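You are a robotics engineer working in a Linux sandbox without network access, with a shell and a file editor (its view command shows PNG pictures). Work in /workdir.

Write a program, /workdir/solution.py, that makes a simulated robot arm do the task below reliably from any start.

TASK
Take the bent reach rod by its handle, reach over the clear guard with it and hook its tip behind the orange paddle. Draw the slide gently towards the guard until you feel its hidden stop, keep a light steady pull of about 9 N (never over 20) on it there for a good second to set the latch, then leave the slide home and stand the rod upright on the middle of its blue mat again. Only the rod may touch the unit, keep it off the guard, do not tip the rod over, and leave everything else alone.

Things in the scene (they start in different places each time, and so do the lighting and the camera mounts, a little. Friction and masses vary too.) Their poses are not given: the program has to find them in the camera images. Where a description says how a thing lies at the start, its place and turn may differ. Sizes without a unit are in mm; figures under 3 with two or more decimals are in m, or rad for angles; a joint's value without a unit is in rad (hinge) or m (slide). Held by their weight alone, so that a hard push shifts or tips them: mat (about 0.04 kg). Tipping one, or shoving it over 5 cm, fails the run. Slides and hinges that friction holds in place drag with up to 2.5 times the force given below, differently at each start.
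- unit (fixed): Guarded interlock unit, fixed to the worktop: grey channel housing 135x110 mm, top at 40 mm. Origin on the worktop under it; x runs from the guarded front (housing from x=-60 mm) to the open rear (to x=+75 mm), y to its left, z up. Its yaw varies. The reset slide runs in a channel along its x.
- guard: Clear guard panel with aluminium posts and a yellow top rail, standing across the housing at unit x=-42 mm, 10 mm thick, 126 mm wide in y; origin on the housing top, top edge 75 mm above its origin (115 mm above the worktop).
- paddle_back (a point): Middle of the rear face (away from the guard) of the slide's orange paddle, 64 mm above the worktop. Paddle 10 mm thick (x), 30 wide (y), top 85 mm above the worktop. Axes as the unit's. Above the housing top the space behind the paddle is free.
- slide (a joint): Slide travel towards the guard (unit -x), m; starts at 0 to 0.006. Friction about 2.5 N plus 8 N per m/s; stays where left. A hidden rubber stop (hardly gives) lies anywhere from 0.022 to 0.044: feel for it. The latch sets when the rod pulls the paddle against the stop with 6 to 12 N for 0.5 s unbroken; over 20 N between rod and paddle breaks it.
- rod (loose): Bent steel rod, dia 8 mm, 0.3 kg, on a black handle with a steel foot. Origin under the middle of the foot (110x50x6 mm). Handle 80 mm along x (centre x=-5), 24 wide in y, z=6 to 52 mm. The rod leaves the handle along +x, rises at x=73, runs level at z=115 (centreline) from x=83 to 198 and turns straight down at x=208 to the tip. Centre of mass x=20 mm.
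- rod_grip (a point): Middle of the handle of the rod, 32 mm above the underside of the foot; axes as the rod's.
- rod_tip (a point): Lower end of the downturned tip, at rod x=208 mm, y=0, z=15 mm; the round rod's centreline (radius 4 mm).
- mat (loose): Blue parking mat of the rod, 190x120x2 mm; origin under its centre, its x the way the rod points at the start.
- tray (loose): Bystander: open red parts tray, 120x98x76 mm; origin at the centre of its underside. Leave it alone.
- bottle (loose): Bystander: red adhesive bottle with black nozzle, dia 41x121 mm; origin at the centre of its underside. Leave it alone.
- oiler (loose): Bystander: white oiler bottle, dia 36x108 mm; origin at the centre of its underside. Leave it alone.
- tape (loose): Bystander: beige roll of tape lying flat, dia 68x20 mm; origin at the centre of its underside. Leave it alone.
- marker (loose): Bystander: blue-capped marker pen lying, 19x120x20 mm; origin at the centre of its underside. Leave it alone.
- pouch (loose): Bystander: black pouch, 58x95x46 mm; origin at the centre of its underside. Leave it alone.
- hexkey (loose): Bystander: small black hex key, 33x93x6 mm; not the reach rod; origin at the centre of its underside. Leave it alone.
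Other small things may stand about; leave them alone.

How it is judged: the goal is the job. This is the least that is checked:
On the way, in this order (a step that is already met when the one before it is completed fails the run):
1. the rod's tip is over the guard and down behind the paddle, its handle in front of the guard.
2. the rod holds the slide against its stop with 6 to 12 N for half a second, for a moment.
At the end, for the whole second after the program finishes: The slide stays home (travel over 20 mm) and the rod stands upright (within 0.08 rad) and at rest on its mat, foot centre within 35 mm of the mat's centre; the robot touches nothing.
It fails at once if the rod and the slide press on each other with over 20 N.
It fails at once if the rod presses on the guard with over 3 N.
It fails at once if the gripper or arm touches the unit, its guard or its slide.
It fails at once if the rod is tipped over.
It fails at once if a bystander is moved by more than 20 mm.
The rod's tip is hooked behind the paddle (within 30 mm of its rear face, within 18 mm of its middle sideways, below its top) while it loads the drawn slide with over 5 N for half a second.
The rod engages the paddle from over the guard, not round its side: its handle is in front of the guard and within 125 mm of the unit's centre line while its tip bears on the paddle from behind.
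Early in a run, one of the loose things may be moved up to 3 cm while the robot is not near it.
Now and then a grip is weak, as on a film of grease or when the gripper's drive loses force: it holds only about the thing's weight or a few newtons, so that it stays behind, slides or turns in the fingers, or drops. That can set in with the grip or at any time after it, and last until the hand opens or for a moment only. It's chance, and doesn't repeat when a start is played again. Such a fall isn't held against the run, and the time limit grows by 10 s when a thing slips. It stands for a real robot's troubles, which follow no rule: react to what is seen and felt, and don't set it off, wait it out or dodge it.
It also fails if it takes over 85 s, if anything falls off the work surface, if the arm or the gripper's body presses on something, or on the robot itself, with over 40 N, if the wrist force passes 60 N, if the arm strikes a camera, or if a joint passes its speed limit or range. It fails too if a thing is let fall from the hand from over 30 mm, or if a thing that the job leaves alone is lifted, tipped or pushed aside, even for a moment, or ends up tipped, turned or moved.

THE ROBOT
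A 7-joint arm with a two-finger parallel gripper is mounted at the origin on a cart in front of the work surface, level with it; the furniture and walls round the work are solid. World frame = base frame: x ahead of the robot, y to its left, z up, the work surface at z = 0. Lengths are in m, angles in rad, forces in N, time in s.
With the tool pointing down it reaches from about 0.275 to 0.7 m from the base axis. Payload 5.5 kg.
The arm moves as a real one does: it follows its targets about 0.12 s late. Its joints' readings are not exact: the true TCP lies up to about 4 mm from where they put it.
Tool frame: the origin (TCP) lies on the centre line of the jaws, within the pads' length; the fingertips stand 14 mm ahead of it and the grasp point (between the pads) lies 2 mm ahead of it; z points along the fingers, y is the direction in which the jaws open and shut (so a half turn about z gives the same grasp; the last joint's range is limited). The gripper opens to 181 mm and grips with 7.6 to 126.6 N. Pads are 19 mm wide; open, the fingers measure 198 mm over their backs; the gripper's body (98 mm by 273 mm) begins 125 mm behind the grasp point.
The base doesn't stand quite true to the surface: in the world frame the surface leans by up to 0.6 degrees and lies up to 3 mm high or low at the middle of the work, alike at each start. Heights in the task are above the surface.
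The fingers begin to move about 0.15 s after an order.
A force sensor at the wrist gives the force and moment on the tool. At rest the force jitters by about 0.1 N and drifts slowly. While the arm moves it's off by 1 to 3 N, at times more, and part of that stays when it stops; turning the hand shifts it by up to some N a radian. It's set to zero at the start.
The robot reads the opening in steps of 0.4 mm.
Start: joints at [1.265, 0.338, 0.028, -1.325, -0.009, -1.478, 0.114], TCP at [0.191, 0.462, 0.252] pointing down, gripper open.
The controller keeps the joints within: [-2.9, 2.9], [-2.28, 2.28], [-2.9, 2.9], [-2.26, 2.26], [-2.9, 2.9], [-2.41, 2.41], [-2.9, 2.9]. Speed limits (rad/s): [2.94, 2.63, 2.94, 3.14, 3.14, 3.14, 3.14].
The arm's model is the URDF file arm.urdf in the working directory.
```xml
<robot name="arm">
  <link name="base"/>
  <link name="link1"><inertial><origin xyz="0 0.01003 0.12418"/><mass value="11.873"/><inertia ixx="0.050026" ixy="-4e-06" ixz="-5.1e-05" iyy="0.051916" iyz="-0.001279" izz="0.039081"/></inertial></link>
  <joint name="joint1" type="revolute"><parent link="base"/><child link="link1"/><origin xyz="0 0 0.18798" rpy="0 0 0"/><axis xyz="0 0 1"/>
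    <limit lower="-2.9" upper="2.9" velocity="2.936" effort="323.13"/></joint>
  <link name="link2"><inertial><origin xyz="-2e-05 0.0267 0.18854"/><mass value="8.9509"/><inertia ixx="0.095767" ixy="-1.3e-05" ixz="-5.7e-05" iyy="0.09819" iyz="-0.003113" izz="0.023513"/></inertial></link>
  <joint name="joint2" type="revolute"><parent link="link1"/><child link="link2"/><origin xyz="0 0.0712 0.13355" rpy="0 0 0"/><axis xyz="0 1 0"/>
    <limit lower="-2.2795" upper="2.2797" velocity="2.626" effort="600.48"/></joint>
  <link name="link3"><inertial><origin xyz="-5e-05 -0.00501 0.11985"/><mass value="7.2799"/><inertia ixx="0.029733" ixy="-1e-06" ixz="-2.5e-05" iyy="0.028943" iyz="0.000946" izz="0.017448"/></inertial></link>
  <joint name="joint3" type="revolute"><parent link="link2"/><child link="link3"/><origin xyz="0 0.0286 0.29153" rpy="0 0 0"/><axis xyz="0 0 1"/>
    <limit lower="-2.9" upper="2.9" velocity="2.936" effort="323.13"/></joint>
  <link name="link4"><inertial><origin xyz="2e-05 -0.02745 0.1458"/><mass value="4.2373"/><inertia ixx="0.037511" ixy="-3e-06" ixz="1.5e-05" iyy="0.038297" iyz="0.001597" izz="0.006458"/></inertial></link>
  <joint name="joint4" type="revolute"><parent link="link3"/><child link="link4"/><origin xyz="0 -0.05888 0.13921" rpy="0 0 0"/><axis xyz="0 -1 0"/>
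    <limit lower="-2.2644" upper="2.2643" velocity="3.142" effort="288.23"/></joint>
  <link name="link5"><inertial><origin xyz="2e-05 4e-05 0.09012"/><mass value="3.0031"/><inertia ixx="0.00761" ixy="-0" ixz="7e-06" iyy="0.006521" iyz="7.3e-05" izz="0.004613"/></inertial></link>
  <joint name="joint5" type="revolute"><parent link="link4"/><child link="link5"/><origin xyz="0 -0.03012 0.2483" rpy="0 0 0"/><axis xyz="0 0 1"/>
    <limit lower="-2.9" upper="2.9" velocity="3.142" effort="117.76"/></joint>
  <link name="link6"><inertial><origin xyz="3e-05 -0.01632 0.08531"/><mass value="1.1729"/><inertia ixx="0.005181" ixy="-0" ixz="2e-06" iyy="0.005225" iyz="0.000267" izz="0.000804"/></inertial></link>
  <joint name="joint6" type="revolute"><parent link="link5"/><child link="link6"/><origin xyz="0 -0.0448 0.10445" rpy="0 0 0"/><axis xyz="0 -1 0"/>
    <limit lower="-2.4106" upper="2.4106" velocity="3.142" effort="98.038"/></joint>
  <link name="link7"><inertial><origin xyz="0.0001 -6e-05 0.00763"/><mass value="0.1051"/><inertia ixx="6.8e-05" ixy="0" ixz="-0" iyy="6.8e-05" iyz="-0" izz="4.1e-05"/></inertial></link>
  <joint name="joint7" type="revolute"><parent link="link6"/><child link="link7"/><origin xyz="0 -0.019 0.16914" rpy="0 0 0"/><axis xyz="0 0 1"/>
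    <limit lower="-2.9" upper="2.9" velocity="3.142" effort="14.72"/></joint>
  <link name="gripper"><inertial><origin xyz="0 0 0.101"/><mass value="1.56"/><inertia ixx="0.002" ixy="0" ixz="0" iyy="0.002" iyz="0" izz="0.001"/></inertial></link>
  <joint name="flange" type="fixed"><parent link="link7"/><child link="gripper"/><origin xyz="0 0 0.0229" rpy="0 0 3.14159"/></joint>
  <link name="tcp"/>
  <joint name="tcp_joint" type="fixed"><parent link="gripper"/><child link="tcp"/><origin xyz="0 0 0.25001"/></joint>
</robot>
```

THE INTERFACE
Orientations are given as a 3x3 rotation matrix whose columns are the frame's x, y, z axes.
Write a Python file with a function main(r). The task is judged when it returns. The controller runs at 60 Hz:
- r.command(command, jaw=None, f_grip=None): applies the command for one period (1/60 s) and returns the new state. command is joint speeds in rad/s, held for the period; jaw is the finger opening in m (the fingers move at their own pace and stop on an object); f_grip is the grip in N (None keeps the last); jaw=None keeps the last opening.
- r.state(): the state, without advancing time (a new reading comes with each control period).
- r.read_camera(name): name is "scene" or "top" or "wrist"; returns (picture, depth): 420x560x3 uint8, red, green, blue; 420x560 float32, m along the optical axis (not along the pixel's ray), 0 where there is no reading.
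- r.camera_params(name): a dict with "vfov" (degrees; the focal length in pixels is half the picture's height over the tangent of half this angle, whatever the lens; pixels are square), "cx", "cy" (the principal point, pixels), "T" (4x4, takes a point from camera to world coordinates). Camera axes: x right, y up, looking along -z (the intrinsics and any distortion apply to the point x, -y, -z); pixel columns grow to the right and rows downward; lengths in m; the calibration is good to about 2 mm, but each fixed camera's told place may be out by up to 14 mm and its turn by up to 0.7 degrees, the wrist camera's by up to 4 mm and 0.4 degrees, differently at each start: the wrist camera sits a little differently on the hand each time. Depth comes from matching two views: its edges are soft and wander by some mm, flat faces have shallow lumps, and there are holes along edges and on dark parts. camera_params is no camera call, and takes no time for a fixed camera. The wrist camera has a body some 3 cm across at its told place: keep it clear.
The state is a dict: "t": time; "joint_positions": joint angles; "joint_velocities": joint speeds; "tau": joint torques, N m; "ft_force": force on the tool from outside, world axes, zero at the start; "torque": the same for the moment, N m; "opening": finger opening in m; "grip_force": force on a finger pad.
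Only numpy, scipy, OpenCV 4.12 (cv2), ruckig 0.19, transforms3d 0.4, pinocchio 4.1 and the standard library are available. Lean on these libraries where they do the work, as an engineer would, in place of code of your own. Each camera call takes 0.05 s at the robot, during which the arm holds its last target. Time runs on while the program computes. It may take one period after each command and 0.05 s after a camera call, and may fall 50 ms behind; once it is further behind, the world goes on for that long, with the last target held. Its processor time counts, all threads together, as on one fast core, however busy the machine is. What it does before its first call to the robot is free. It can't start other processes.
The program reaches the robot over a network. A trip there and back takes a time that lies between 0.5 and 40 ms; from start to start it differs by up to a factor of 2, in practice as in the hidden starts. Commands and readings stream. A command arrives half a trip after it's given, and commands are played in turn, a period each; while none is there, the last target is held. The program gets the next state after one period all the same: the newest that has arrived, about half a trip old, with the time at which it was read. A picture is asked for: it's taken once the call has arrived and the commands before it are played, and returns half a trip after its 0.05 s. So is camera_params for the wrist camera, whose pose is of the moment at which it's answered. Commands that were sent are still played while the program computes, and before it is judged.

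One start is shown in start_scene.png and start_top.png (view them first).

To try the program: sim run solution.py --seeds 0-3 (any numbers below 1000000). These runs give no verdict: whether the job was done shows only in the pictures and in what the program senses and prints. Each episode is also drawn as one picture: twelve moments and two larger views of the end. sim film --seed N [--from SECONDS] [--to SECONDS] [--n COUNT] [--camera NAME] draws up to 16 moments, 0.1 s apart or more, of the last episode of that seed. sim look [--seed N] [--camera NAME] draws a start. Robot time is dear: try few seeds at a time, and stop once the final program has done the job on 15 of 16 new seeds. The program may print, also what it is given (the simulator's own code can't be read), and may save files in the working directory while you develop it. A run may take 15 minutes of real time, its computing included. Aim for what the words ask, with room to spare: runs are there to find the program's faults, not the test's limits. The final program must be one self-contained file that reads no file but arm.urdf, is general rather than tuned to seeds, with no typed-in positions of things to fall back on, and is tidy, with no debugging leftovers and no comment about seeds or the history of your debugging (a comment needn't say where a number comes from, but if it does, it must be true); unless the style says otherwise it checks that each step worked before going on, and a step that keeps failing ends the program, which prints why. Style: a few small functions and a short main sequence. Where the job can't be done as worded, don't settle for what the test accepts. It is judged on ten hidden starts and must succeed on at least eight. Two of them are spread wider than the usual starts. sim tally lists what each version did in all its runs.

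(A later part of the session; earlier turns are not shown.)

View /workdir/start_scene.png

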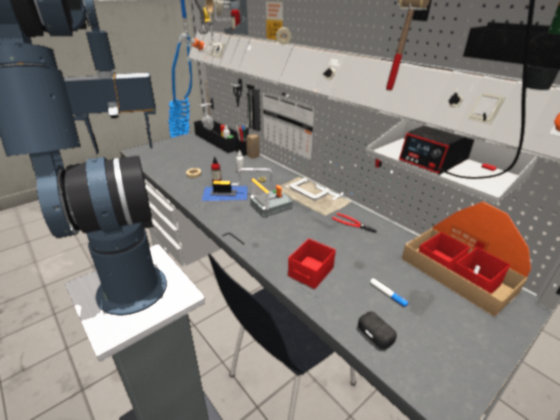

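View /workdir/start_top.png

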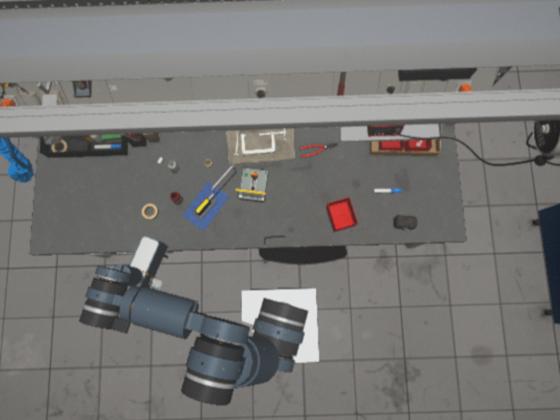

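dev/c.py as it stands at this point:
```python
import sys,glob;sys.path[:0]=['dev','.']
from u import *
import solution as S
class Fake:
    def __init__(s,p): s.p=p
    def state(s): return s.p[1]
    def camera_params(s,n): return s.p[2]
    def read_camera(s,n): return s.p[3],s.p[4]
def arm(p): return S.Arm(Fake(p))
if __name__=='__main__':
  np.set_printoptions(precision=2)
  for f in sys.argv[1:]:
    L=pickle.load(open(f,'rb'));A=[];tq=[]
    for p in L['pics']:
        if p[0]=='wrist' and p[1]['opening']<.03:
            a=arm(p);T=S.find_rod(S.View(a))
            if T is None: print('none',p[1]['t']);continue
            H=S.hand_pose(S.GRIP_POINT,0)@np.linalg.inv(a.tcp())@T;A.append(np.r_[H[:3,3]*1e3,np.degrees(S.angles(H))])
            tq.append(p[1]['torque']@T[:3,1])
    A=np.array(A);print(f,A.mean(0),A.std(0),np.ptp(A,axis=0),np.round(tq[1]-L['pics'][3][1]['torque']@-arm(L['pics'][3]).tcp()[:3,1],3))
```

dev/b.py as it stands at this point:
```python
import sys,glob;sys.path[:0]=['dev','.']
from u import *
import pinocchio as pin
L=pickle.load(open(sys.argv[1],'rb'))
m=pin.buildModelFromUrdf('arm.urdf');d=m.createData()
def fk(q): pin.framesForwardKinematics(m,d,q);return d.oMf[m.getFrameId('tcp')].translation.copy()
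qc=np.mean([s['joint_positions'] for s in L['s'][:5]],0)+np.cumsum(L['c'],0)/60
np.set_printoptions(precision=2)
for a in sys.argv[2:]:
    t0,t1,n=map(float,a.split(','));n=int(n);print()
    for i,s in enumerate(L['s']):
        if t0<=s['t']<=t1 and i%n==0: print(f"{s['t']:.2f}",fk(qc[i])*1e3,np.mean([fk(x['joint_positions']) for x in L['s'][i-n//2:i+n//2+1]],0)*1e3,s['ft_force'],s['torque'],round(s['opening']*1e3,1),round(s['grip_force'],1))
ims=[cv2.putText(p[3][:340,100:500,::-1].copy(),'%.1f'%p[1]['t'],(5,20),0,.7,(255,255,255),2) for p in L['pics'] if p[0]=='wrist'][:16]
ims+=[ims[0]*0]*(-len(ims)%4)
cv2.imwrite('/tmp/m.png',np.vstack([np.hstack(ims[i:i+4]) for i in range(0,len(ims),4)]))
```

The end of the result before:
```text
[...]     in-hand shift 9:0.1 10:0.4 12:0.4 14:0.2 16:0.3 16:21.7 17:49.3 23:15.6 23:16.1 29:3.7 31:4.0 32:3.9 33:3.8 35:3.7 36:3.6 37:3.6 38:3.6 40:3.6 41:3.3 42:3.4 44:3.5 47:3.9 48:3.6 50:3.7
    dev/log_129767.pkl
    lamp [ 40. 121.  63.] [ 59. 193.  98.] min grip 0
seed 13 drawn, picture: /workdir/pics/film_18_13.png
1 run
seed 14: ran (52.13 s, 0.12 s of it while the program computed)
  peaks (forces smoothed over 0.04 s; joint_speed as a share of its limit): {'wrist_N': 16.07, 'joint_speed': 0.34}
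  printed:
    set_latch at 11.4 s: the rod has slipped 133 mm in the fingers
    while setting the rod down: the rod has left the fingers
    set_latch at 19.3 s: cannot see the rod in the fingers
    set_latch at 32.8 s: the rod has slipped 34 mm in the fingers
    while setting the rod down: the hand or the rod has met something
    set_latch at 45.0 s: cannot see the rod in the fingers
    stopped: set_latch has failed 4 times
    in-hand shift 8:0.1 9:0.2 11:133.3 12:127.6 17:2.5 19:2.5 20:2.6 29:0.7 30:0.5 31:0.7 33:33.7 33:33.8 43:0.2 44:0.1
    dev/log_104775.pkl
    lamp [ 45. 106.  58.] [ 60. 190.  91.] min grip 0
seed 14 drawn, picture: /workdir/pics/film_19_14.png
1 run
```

```bash
cd /workdir; cat > dev/w.py <<'E'
import sys;sys.path[:0]=['dev','.']
from c import *
np.set_printoptions(precision=1)
L=pickle.load(open(sys.argv[1],'rb'));t0,t1=map(float,sys.argv[2:4]);ims=[]
for p in L['pics']:
    if p[0]=='wrist' and t0<=p[1]['t']<=t1:
        a=arm(p);T=S.find_rod(S.View(a))
        print('%.1f'%p[1]['t'],'tcp',a.tcp()[:3,3]*1e3,np.degrees(S.angles(a.tcp())[:2]),'open %.1f'%(p[1]['opening']*1e3),p[1]['ft_force'],end=' ')
        if T is None: print('none')
        else:
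            H=S.hand_pose(S.GRIP_POINT,0)@np.linalg.inv(a.tcp())@T;print('rod',T[:3,3]*1e3,np.degrees(S.angles(T)),'inhand',H[:3,3]*1e3,np.degrees(S.angles(H)))
        ims.append(cv2.putText(p[3][:340,110:510,::-1].copy(),'%.1f'%p[1]['t'],(5,20),0,.7,(255,255,255),2))
ims=ims[:20];ims+=[ims[0]*0]*(-len(ims)%4)
cv2.imwrite(sys.argv[4],np.vstack([np.hstack(ims[i:i+4]) for i in range(0,len(ims),4)]))
E
python3 dev/w.py dev/log_119208.pkl 16 30 /tmp/a.png; echo; python3 dev/w.py dev/log_129767.pkl 15 32 /tmp/b.png; echo; python3 dev/w.py dev/log_104775.pkl 9 36 /tmp/c.png
```

View /tmp/b.png

View /tmp/c.png

```text
17.3 tcp [465.5 -99.2  73.7] [-7.7 -0. ] open 23.6 [ 3.5 -0.5 -3.2] rod [445.6 -94.   46. ] [-8.1  0.  -0. ] inhand [-0.4  2.5  0.3] [-0.4  0.1 -0. ]
23.6 tcp [ 485.7 -130.5  189.8] [-8.1  0. ] open 75.1 [ 0.6  0.3 -0. ] rod [ 469.6 -125.1    4.6] [-8.3 -5.9  0. ] inhand [   3.4    3.2 -157.2] [-0.3 -5.9  0. ]
24.7 tcp [ 488.4 -127.4   96.5] [-8.3 -6.1] open 75.1 [0.6 0.3 0.1] rod [ 470.2 -125.8    5. ] [-8.3 -6.   0.1] inhand [ -7.9  -1.2 -61.1] [0.1 0.1 0. ]
26.6 tcp [ 486.6 -128.    34.3] [-8.3 -5.9] open 23.6 [ 0.6  0.6 -1. ] rod [ 470.4 -122.9    4.7] [-8.8 -6.   0. ] inhand [0.3 2.6 0.2] [-0.5 -0.1  0. ]
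27.4 tcp [ 486.8 -128.4   50.6] [-8.3 -6. ] open 23.6 [ 0.4  0.4 -3.3] rod [ 470.4 -123.4   20.8] [-8.8 -6.1  0. ] inhand [0.  2.7 0.1] [-0.5 -0.1  0. ]
28.8 tcp [ 486.3 -127.6  152.8] [-8.3 -5.9] open 23.6 [ 0.5  0.4 -3.2] rod [ 470.2 -122.7  123.2] [-8.8 -6.1  0.1] inhand [0.4 2.6 0.3] [-0.4 -0.2  0. ]
29.8 tcp [ 489.6 -102.5  153. ] [-7.7  0.1] open 23.6 [ 0.5  0.2 -3.1] rod [470.5 -97.4 125.2] [-8.2 -0.1 -0. ] inhand [0.4 2.5 0.2] [-0.5 -0.2 -0.1]

15.6 tcp [424.5 -20.8  79.8] [-5.9 -0.1] open 23.6 [ 3.7  0.5 -3.8] rod [403.1 -21.4  51.7] [-5.3 -0.  -0. ] inhand [-1.3 -2.8 -0.1] [0.5 0.1 0.1]
16.3 tcp [419.3 -20.4  79.8] [-5.9 -0.1] open 26.7 [ 0.9  0.7 -0. ] rod [399.3 -21.2  30.3] [-5.7 -0.4  0. ] inhand [  0.1  -2.8 -21.4] [ 0.2 -0.3  0.1]
16.6 tcp [419.3 -19.7  79.7] [-5.9 -0.1] open 27.1 [0.9 0.8 0. ] rod [406.4 -31.    6. ] [-3.5 -1.5  0. ] inhand [  8.2 -12.5 -45.7] [ 2.4 -1.5  0.1]
18.8 tcp [419.7 -18.6 191.2] [-5.7 -0.2] open 75.1 [ 0.8  0.7 -0.2] rod [406.5 -31.1   6.2] [-3.6 -1.6  0. ] inhand [   7.5  -13.9 -157. ] [ 2.2 -1.5 -0. ]
19.9 tcp [426.5 -31.8  94.9] [-3.6 -1.7] open 75.1 [0.7 0.8 0.1] rod [406.6 -31.1   5.9] [-3.5 -1.7  0. ] inhand [ -2.5  -0.6 -60.4] [ 0.1 -0.  -0.1]
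21.8 tcp [426.2 -32.6  34.9] [-3.6 -1.7] open 24.0 [1.  1.5 0.2] rod [406.1 -34.4   5.9] [-1.8 -1.3  0.1] inhand [-0.7 -3.  -0.4] [1.8 0.4 0.1]
22.6 tcp [426.2 -32.8  50.6] [-3.5 -1.8] open 24.0 [ 0.3  1.1 -0.7] rod [406.6 -34.7   5.9] [-1.9 -1.4  0.1] inhand [ -0.8  -3.  -16. ] [1.7 0.4 0.2]
22.9 tcp [426.6 -32.8  50.8] [-3.5 -1.8] open 24.0 [ 0.4  0.9 -0.6] rod [406.5 -34.6   6. ] [-1.9 -1.4  0.1] inhand [ -1.3  -3.  -16.2] [1.6 0.4 0.2]
25.7 tcp [425.9 -32.7 189.8] [-3.6  0. ] open 75.1 [0.9 0.6 0. ] rod [406.5 -34.4   6.2] [-3.1 -1.5  0. ] inhand [   0.8   -2.9 -155.6] [ 0.5 -1.5  0. ]
26.8 tcp [427.1 -35.2  96.3] [-3.2 -1.7] open 75.1 [0.5 0.8 0.2] rod [406.8 -34.1   6. ] [-2.9 -1.7  0. ] inhand [ -3.   -0.1 -61.7] [ 0.3 -0.  -0.1]
28.6 tcp [425.9 -35.8  34.5] [-3.2 -1.5] open 23.6 [0.3 0.3 0.8] rod [406.3 -38.1   5.8] [-0.9 -1.2  0.1] inhand [-0.1 -3.3 -0.1] [2.3 0.2 0.1]
29.5 tcp [426.2 -36.3  50.7] [-3.2 -1.6] open 23.6 [ 0.7  0.7 -3.5] rod [407.3 -38.3  21.8] [-1.5 -2.2  0.1] inhand [ 0.4 -3.  -0.3] [ 1.6 -0.6  0.2]
30.9 tcp [425.7 -35.2 153.2] [-3.1 -1.5] open 23.6 [ 0.8  0.7 -3.4] rod [406.9 -37.3 124.5] [-1.6 -2.1  0.1] inhand [ 0.7 -3.1 -0.2] [ 1.5 -0.6  0.1]
31.8 tcp [438.  -20.8 153.5] [-7.6 -0.3] open 23.6 [ 0.8  0.6 -3.2] rod [418.4 -21.3 125.2] [-6.1 -0.8  0. ] inhand [ 0.6 -3.1 -0.2] [ 1.5 -0.6  0.1]

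9.6 tcp [ 502.8 -187.   153.2] [16.9 -0.8] open 23.6 [-0.2  0.2 -3.2] rod [ 485.  -193.8  125. ] [17.1 -0.8  0. ] inhand [ 0.6 -1.2  0.1] [0.2 0.  0.1]
11.5 tcp [441.   56.6 153.9] [ 9.3 -0.1] open 27.1 [-0.1  0.  -0.1] rod [420.3  47.2  12.5] [ 20.    3.6 -15.5] inhand [  -2.3   -6.2 -113.4] [ 10.7   3.8 -15.6]
11.8 tcp [441.1  55.8 153.9] [ 9.3 -0.2] open 15.2 [0.  0.1 0. ] rod [419.7  54.1   5.6] [12.9  1.6  0. ] inhand [  -1.8    1.8 -120.2] [3.5 1.7 0. ]
13.5 tcp [441.1  55.5 190.9] [ 9.4 -0.1] open 75.1 [-0.1  0.3 -0.1] rod [417.6  55.8   4.9] [ 8.3 -1.8  0. ] inhand [  -3.4    4.4 -157.9] [-1.1 -1.7  0.1]
14.6 tcp [438.1  59.1  94.9] [ 8.3 -2. ] open 75.1 [-0.1  0.  -0. ] rod [418.1  55.5   4.9] [ 8.4 -1.7  0. ] inhand [ -3.4  -0.9 -61.3] [ 0.1  0.3 -0. ]
16.4 tcp [436.8  58.2  33.4] [ 8.3 -1.8] open 23.6 [-0.2  0.2 -1. ] rod [417.8  54.3   5. ] [ 9.  -1.5  0. ] inhand [-0.3 -1.1  0.2] [0.7 0.3 0.1]
17.3 tcp [437.1  57.7  49.6] [ 8.3 -1.9] open 23.6 [-0.2  0.5 -3.2] rod [418.5  54.   20.9] [ 8.6 -2.2  0.1] inhand [ 0.1 -0.9  0. ] [ 0.3 -0.2  0.2]
18.6 tcp [436.4  58.8 153. ] [ 8.4 -1.8] open 23.6 [ 0.2  0.2 -3.4] rod [418.2  54.7 124.6] [ 8.7 -2.1  0.1] inhand [ 0.5 -1.4  0.1] [ 0.4 -0.3  0.1]
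19.3 tcp [441.4  55.7 152.4] [ 8.9 -0.3] open 23.6 [-0.   0.2 -3.2] none
19.6 tcp [441.3  55.8 152.4] [ 8.9 -0.3] open 23.6 [ 0.   0.3 -3.1] rod [422.3  51.6 124.5] [ 9.2 -0.5 -0. ] inhand [ 0.4 -1.1  0.2] [ 0.3 -0.3  0.1]
25.4 tcp [444.9  27.9 189.5] [9.6 0.1] open 75.1 [-0.1  0.2 -0.3] rod [428.5  24.3  11.8] [ 9.  -5.3 -9.4] inhand [   3.4   -0.7 -149.7] [-0.6 -5.3 -9.4]
26.5 tcp [446.8  31.9 103.2] [ 8.9 -5.5] open 75.1 [-0.1  0.1 -0.1] rod [428.9  23.6  11.8] [ 8.5 -5.5 -9.9] inhand [ -7.7  -5.6 -61.1] [ -0.3   0.  -10. ]
28.3 tcp [445.2  31.1  41. ] [ 8.9 -5.3] open 23.6 [-0.3  1.7  7.3] rod [428.3  27.9  12.3] [10.2 -5.1  0.1] inhand [ 0.2 -0.6  1. ] [1.3 0.2 0.3]
29.1 tcp [445.5  30.6  57.1] [ 9.  -5.4] open 23.6 [-0.1  0.2 -3.3] rod [428.6  27.4  28.2] [10.3 -5.4  0.2] inhand [ 0.2 -0.5  0.9] [1.3 0.  0.4]
30.4 tcp [444.8  31.8 152.2] [ 9.  -5.3] open 23.6 [-0.1  0.1 -3.3] rod [428.1  28.5 123.5] [10.2 -5.2  0.1] inhand [ 0.4 -0.6  1. ] [1.2 0.1 0.3]
31.3 tcp [440.7  55.8 151.7] [ 8.3 -0.2] open 23.6 [-0.1 -0.  -3.4] rod [421.4  52.3 124.6] [ 9.4 -0.1 -0. ] inhand [ 0.3 -0.6  1. ] [1.1 0.1 0.1]
32.9 tcp [440.8  55.   77. ] [ 8.3 -0.1] open 23.6 [-3.2  0.1 -2.6] rod [415.4  50.3  50.3] [ 8.4  9.2 -0.3] inhand [-5.9 -0.8  1.4] [ 0.1  9.3 -0. ]
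33.2 tcp [441.   55.1  77. ] [ 8.3 -0.2] open 23.6 [-3.8  0.1 -2.5] rod [415.5  50.5  50.3] [ 8.3  9.2 -0.3] inhand [-6.  -0.8  1.4] [ 0.   9.3 -0.1]
```

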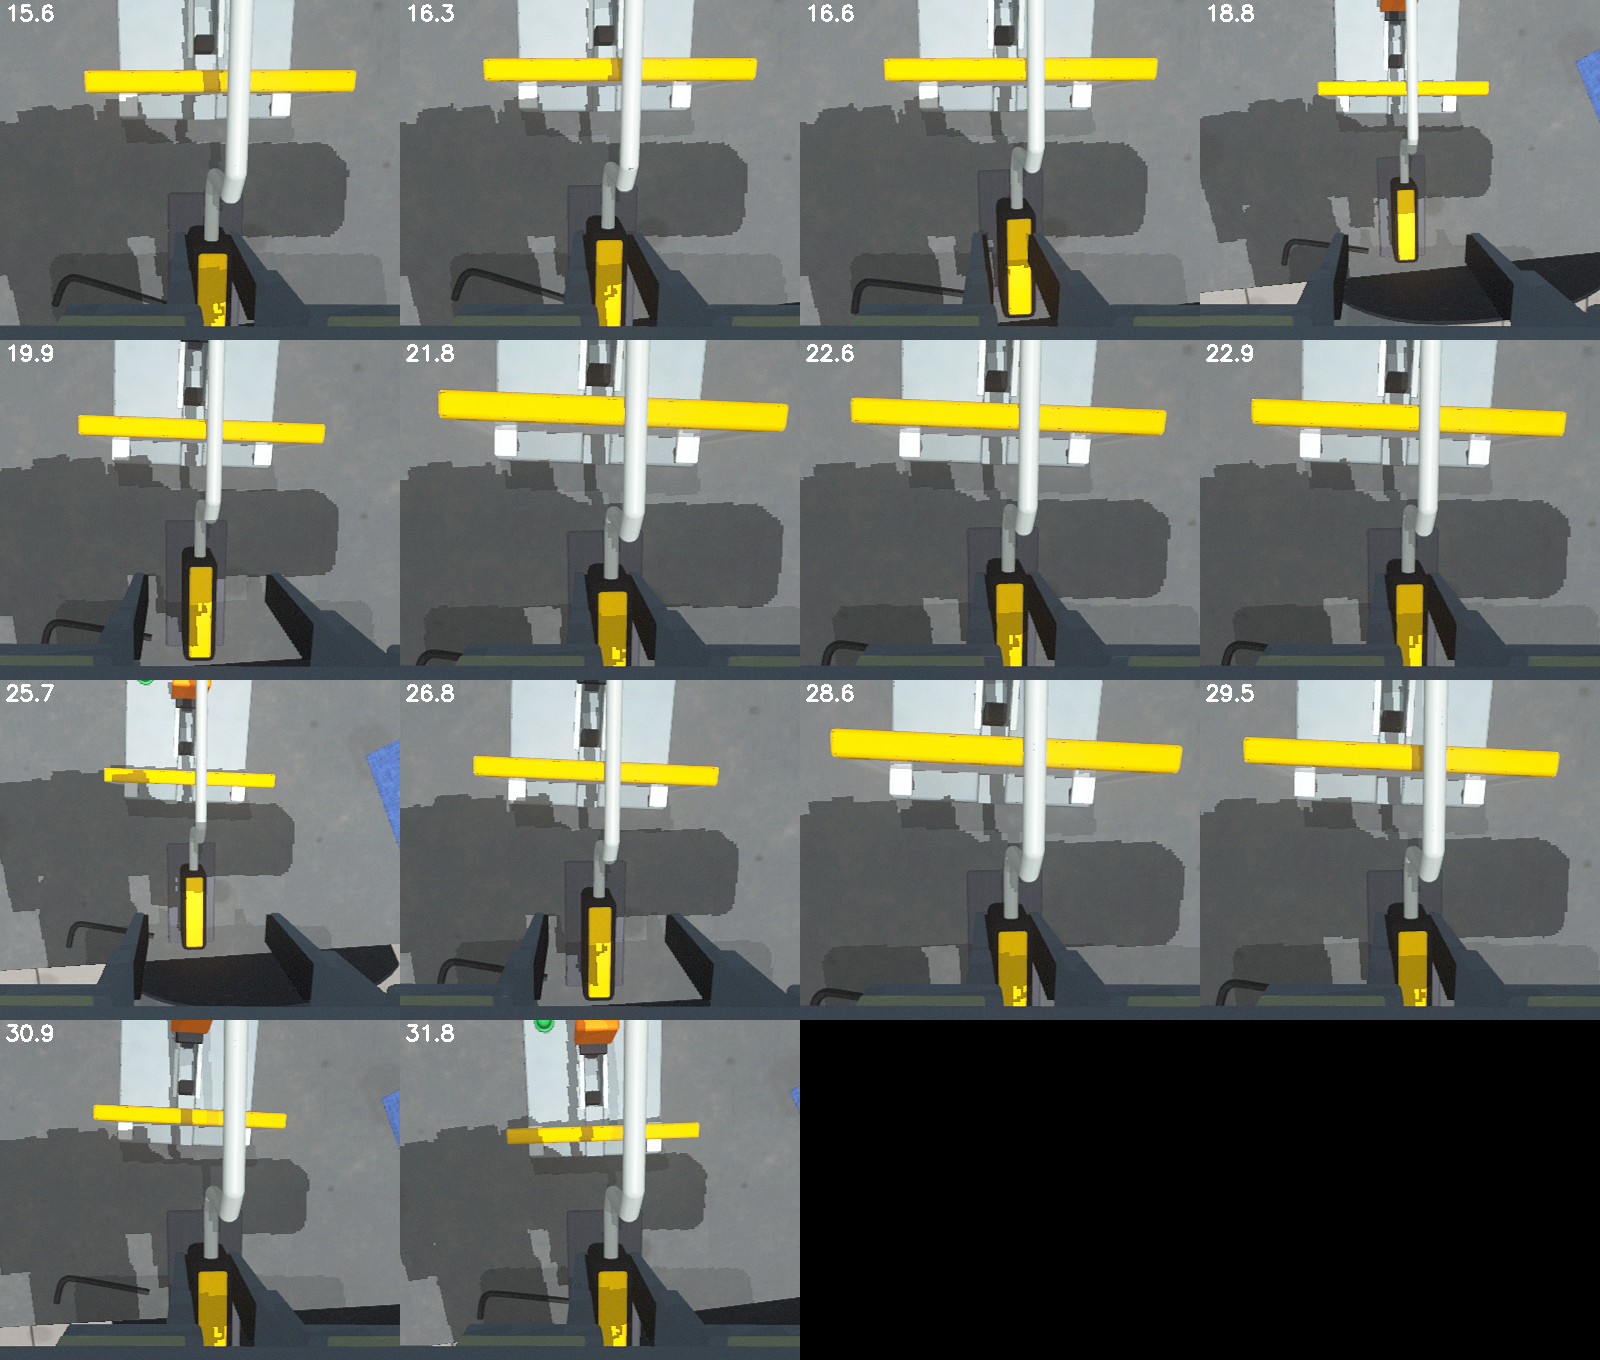

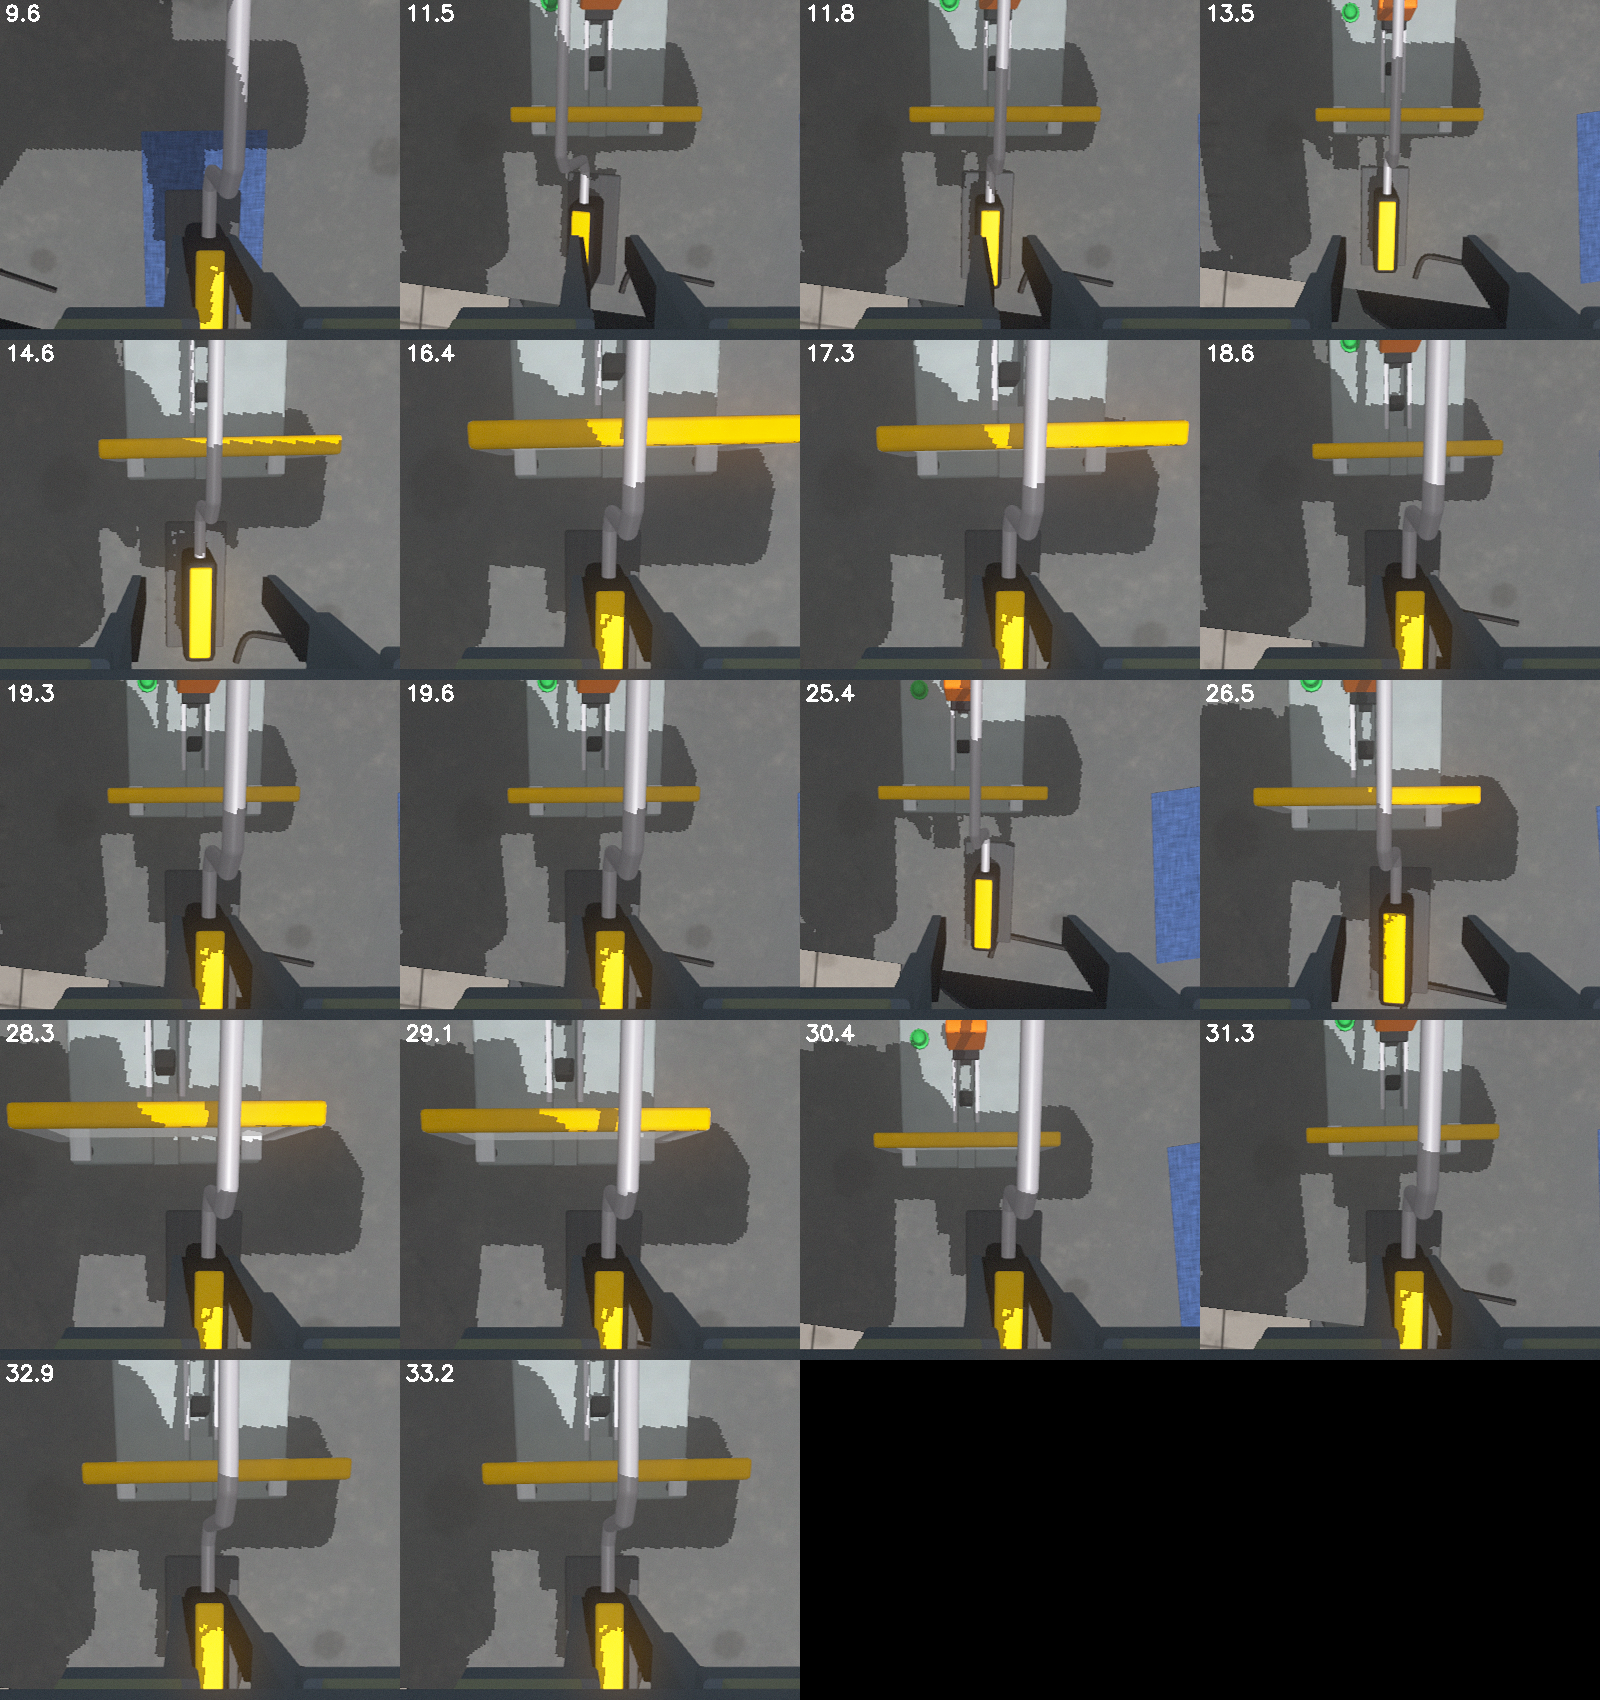

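```bash
cd /workdir; python3 dev/b.py dev/log_104775.pkl 31.3,33,4; python3 dev/b.py dev/log_129767.pkl 20.7,22.7,6; python3 - <<'E'
import sys,glob;sys.path[:0]=['dev','.']
from c import *
for f in sorted(glob.glob('dev/log_1*.pkl')):
    L=pickle.load(open(f,'rb'));s=L['s'];P=L['pics']
    def w(t):
        k=[x for x in s if t-.22<x['t']<t];return np.mean([x['ft_force'] for x in k],0),np.mean([x['torque'] for x in k],0)
    (f0,t0),(fc,tc),(f1,t1),(f2,t2)=[w(P[i][1]['t']) for i in (3,4,5,6)]
    a=arm(P[5]);T=a.tcp();R=S.find_rod(S.View(a));com=S.apply(R,np.array([.02,0,.03]))-S.apply(T,np.array([0,0,-.25]))
    print(f,'weight',(f1-f0)[2].round(2),'lever mm',((t1-t0)@-T[:3,1]/3e-3).round(1),((t2-t0)@-T[:3,1]/3e-3).round(1),'seen',(com@T[:3,0]*1e3).round(1),'lat',((t1-t0)@T[:3,0]/3e-3).round(1),'close',(fc-f0).round(1))
E
```

```bash
cd /workdir; sed -n 185,235p solution.py
```

```text

31.34 [440.88  54.99 152.08] [440.72  55.74 151.72] [-0.24  0.73 -3.25] [ 0.13  0.07 -0.01] 23.6 59.1
31.41 [440.88  54.99 151.8 ] [440.79  55.36 151.79] [-0.04  0.1  -3.09] [-0.01  0.02 -0.01] 23.6 59.1
31.48 [440.88  54.99 150.4 ] [440.83  55.16 151.81] [-0.04  0.07 -3.07] [ 0.    0.03 -0.01] 23.6 59.1
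31.54 [440.88  54.99 147.15] [440.88  55.04 151.82] [ 0.02  0.12 -3.03] [ 0.01  0.04 -0.  ] 23.6 59.1
31.61 [440.88  54.99 142.44] [441.83  55.18 151.81] [-1.86 -0.08 -3.3 ] [-0.06  0.28  0.  ] 23.6 59.1
31.68 [440.88  54.99 137.15] [444.89  55.88 150.78] [ 1.24  0.37 -1.46] [ 0.04 -0.16 -0.  ] 23.6 59.2
31.74 [440.88  54.99 131.82] [445.57  56.16 146.64] [ 0.57  0.75 -1.81] [ 0.03 -0.05 -0.01] 23.6 59.1
31.81 [440.88  54.99 126.48] [443.97  55.88 140.21] [-0.71  0.68 -3.74] [0.01 0.08 0.  ] 23.6 59.1
31.88 [440.88  54.99 121.15] [442.5   55.53 133.35] [-0.74  0.49 -3.58] [0.01 0.09 0.01] 23.6 59.1
31.94 [440.88  54.99 115.82] [441.83  55.34 126.98] [-0.05  0.09 -3.55] [0.01 0.05 0.  ] 23.6 59.1
32.01 [440.88  54.99 110.48] [441.62  55.26 121.13] [ 0.25  0.25 -3.72] [ 0.01  0.04 -0.  ] 23.6 59.1
32.08 [440.88  54.99 105.15] [441.54  55.22 115.6 ] [-0.17  0.23 -3.54] [ 0.02  0.04 -0.01] 23.6 59.2
32.14 [440.88  54.99  99.82] [441.52  55.21 110.27] [-0.19 -0.1  -3.43] [-0.    0.04 -0.  ] 23.6 59.1
32.21 [440.88  54.99  94.48] [441.5   55.18 104.95] [ 0.35  0.09 -3.32] [0.   0.04 0.  ] 23.6 59.1
32.27 [440.88  54.99  89.15] [441.49  55.18  99.62] [-0.14  0.14 -3.71] [ 0.02  0.04 -0.  ] 23.6 59.2
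32.34 [440.88  54.99  84.06] [441.46  55.19  94.26] [ 0.06  0.42 -3.15] [ 0.01  0.02 -0.02] 23.6 49.7
32.41 [440.88  54.99  80.03] [441.39  55.17  88.93] [-0.16  0.7  -3.12] [0.01 0.03 0.01] 23.6 48.9
32.48 [440.88  54.99  77.82] [441.14  55.1   83.96] [-0.49  0.58 -3.32] [ 0.01  0.01 -0.  ] 23.6 48.9
32.54 [440.88  54.99  77.13] [440.76  55.01  80.03] [-0.72  0.6  -3.82] [0.08 0.1  0.06] 23.6 48.9
32.61 [440.88  54.99  77.08] [440.55  54.97  77.72] [-0.18  0.38 -3.81] [0.1  0.07 0.05] 23.6 48.9
32.67 [440.88  54.99  77.08] [440.64  55.01  77.02] [-1.59  0.44 -3.2 ] [0.04 0.37 0.03] 23.6 48.9
32.74 [440.88  54.99  77.08] [440.75  55.02  76.97] [-2.24  0.23 -2.66] [0.   0.63 0.04] 23.6 48.9
32.89 [440.88  54.99  77.08] [440.82  55.06  76.96] [-3.28  0.18 -2.55] [-0.    0.9   0.06] 23.6 48.9
32.96 [440.88  54.99  77.08] [440.87  55.08  76.96] [-3.66  0.03 -2.46] [-0.04  0.98  0.05] 23.6 48.9

20.78 [425.63 -32.37  34.85] [425.27 -32.59  39.49] [ 0.46  0.32 -0.82] [ 0.    0.05 -0.01] 75.1 0.0
20.88 [425.63 -32.37  34.7 ] [425.17 -32.62  35.4 ] [ 0.65  0.72 -0.57] [ 0.    0.05 -0.02] 75.1 0.0
20.98 [425.63 -32.37  34.7 ] [425.81 -32.62  34.82] [ 0.94  0.68 -0.05] [ 0.01  0.04 -0.02] 75.1 0.0
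21.08 [425.63 -32.37  34.7 ] [426.05 -32.61  34.83] [0.79 0.63 0.09] [-0.    0.04 -0.03] 71.6 0.0
21.18 [425.63 -32.37  34.7 ] [426.07 -32.61  34.82] [ 0.78  0.59 -0.  ] [ 0.01  0.05 -0.02] 53.0 0.0
21.28 [425.63 -32.37  34.7 ] [426.09 -32.6   34.82] [ 0.81  0.6  -0.01] [-0.    0.06 -0.02] 31.6 0.0
21.38 [425.63 -32.37  34.7 ] [426.1  -32.64  34.83] [ 0.58  2.1  -0.49] [0.36 0.08 0.29] 23.6 59.9
21.48 [425.63 -32.37  34.7 ] [426.1  -32.64  34.83] [ 0.72  2.55 -0.61] [0.5  0.07 0.29] 23.6 59.9
21.58 [425.63 -32.37  34.7 ] [426.12 -32.65  34.84] [0.94 1.47 0.17] [ 0.28 -0.02  0.12] 24.0 9.4
21.78 [425.63 -32.37  34.71] [426.12 -32.66  34.85] [0.92 1.53 0.12] [ 0.27 -0.02  0.1 ] 24.0 8.2
21.88 [425.63 -32.37  35.5 ] [426.11 -32.65  34.84] [0.93 1.61 0.28] [ 0.27 -0.01  0.12] 24.0 8.2
21.98 [425.63 -32.37  39.26] [426.12 -32.66  34.88] [0.92 1.49 0.19] [0.28 0.01 0.11] 24.0 8.2
22.08 [425.63 -32.37  44.66] [424.7  -32.77  36.04] [ 2.26  1.64 -1.17] [ 0.32 -0.15  0.1 ] 24.0 8.2
22.18 [425.63 -32.37  48.7 ] [421.46 -32.97  40.  ] [ 0.43  1.74 -1.83] [0.34 0.13 0.11] 24.0 8.2
22.28 [425.63 -32.37  49.69] [423.3  -32.89  46.09] [ 0.76  0.86 -0.28] [0.1  0.09 0.1 ] 24.0 8.2
22.38 [425.63 -32.37  49.7 ] [425.77 -32.79  49.81] [1.02 1.1  0.36] [0.09 0.06 0.09] 24.0 8.2
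22.48 [425.63 -32.37  49.7 ] [426.11 -32.79  50.45] [ 1.14  1.22 -0.55] [ 0.15 -0.02  0.1 ] 24.0 8.2
22.68 [425.63 -32.37  49.7 ] [426.29 -32.79  50.68] [ 0.46  0.87 -0.81] [0.11 0.14 0.09] 24.0 8.2
dev/log_102765.pkl weight 1.26 lever mm 21.3 13.4 seen 0.8 lat 59.1 close [ 0.2 -0.  -0.1]
dev/log_104734.pkl weight 2.08 lever mm 12.1 10.5 seen 0.0 lat 91.4 close [ 0.1  0.  -0. ]
dev/log_104775.pkl weight -0.06 lever mm -23.3 16.2 seen 0.5 lat 84.2 close [ 0.  -0.3 -0.2]
dev/log_106037.pkl weight 2.2 lever mm 15.7 3.2 seen 1.5 lat 16.6 close [ 0.2  0.1 -0.1]
dev/log_106378.pkl weight 3.89 lever mm -21.7 13.2 seen -0.0 lat 113.9 close [ 0.2 -0.1 -0.3]
dev/log_108686.pkl weight 3.05 lever mm 23.3 8.4 seen 0.5 lat 40.7 close [ 0.1  0.  -0.1]
dev/log_110233.pkl weight 1.63 lever mm 12.9 3.5 seen 2.4 lat 6.8 close [0.  0.3 0.3]
dev/log_119208.pkl weight 2.95 lever mm -0.4 17.6 seen -0.2 lat 56.8 close [ 0.3  0.1 -0. ]
dev/log_124772.pkl weight 3.96 lever mm 10.5 6.2 seen -0.5 lat 61.1 close [-0.  -0.1  0. ]
dev/log_129334.pkl weight 3.14 lever mm 7.0 3.5 seen 1.6 lat 8.7 close [-0.1 -0.1 -0.1]
dev/log_129767.pkl weight -2.86 lever mm 15.9 14.5 seen -1.5 lat 2.4 close [-0.   0.1  0.4]
dev/log_132838.pkl weight 0.83 lever mm -14.1 12.7 seen 2.4 lat 18.2 close [-0.   0.4  0. ]
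```

```text


def find_face(view, name, colour, shape, tolerance=.025, bridge=1):
    """Pose of the level rectangle that best matches a shape, x along its length."""
    faces = []
    for points, rays in view.blobs(colour, shape[2] + .05, bridge):
        z = np.percentile(points[:, 2], 70)
        flat = view.on_plane(rays, [0, 0, z], [0, 0, 1])
        centre, (a, b), angle = cv2.minAreaRect(flat[:, :2].astype(np.float32))
        misfit = norm(np.subtract([max(a, b), min(a, b), z], shape))
        if misfit < tolerance and .25 < norm(centre) < .85:
            faces.append((misfit, pose([*centre, z], np.radians(angle + 90 * (b > a)))))
    if not faces:
        raise Failure(f"cannot see the {name}")
    return min(faces, key=lambda face: face[0])[1]


def rod_guesses(view):
    """For each patch shaped like the strip, either way round: rod pose, patch centre, bar points."""
    cloud = view.points[::3, ::2][view.valid[::3, ::2]]
    for points, rays in view.blobs(WARM):
        if len(points) < 200:
            continue
        normal = np.array([0, 0, 1])
        for _ in range(3):
            off = abs((points - np.median(points, axis=0)) @ normal)
            inner = points[off <= np.percentile(off, 85)]
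            axis, side, normal = np.linalg.svd(inner - inner.mean(0), full_matrices=False)[2]
        strip = view.on_plane(rays, inner.mean(0), normal)
        length, width = np.sqrt(12) * np.std(strip @ np.c_[axis, side], axis=0)
        if not .02 < length < STRIP_LENGTH + .015 or abs(width - STRIP_WIDTH) > .004:
            continue
        z = normal * np.sign(normal[2])
        for x in axis, -axis:
            yaw, pitch, roll = angles(np.c_[x, np.cross(z, x), z])
            roll *= abs(roll) > .15  # the strip is too narrow to tell a smaller lean
            centre = strip.mean(0) + x * (length - STRIP_LENGTH) / 2  # the hand may hide its rear
            T = pose(centre, yaw, pitch, roll) @ pose(-STRIP_CENTRE)
            bar = apply(inv(T), cloud)
            yield T, strip.mean(0), bar[np.all(abs(bar - BAR_CENTRE) < [BAR_LENGTH / 2, .018, .015], axis=1)]


def find_rod(view):
    """The rod's pose, from its strip and its level bar; None if it is not in the view."""
    T, strip, bar = max(rod_guesses(view), key=lambda guess: len(guess[2]), default=(None, None, []))
    if len(bar) < 20:
        return None
    pivot, bar = apply(inv(T), strip), np.median(bar, axis=0)
    _, yaw, rise = (bar - BAR_CENTRE) / (bar - pivot)[0]
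    return T @ pose(pivot, yaw, -rise) @ pose(-pivot)
```

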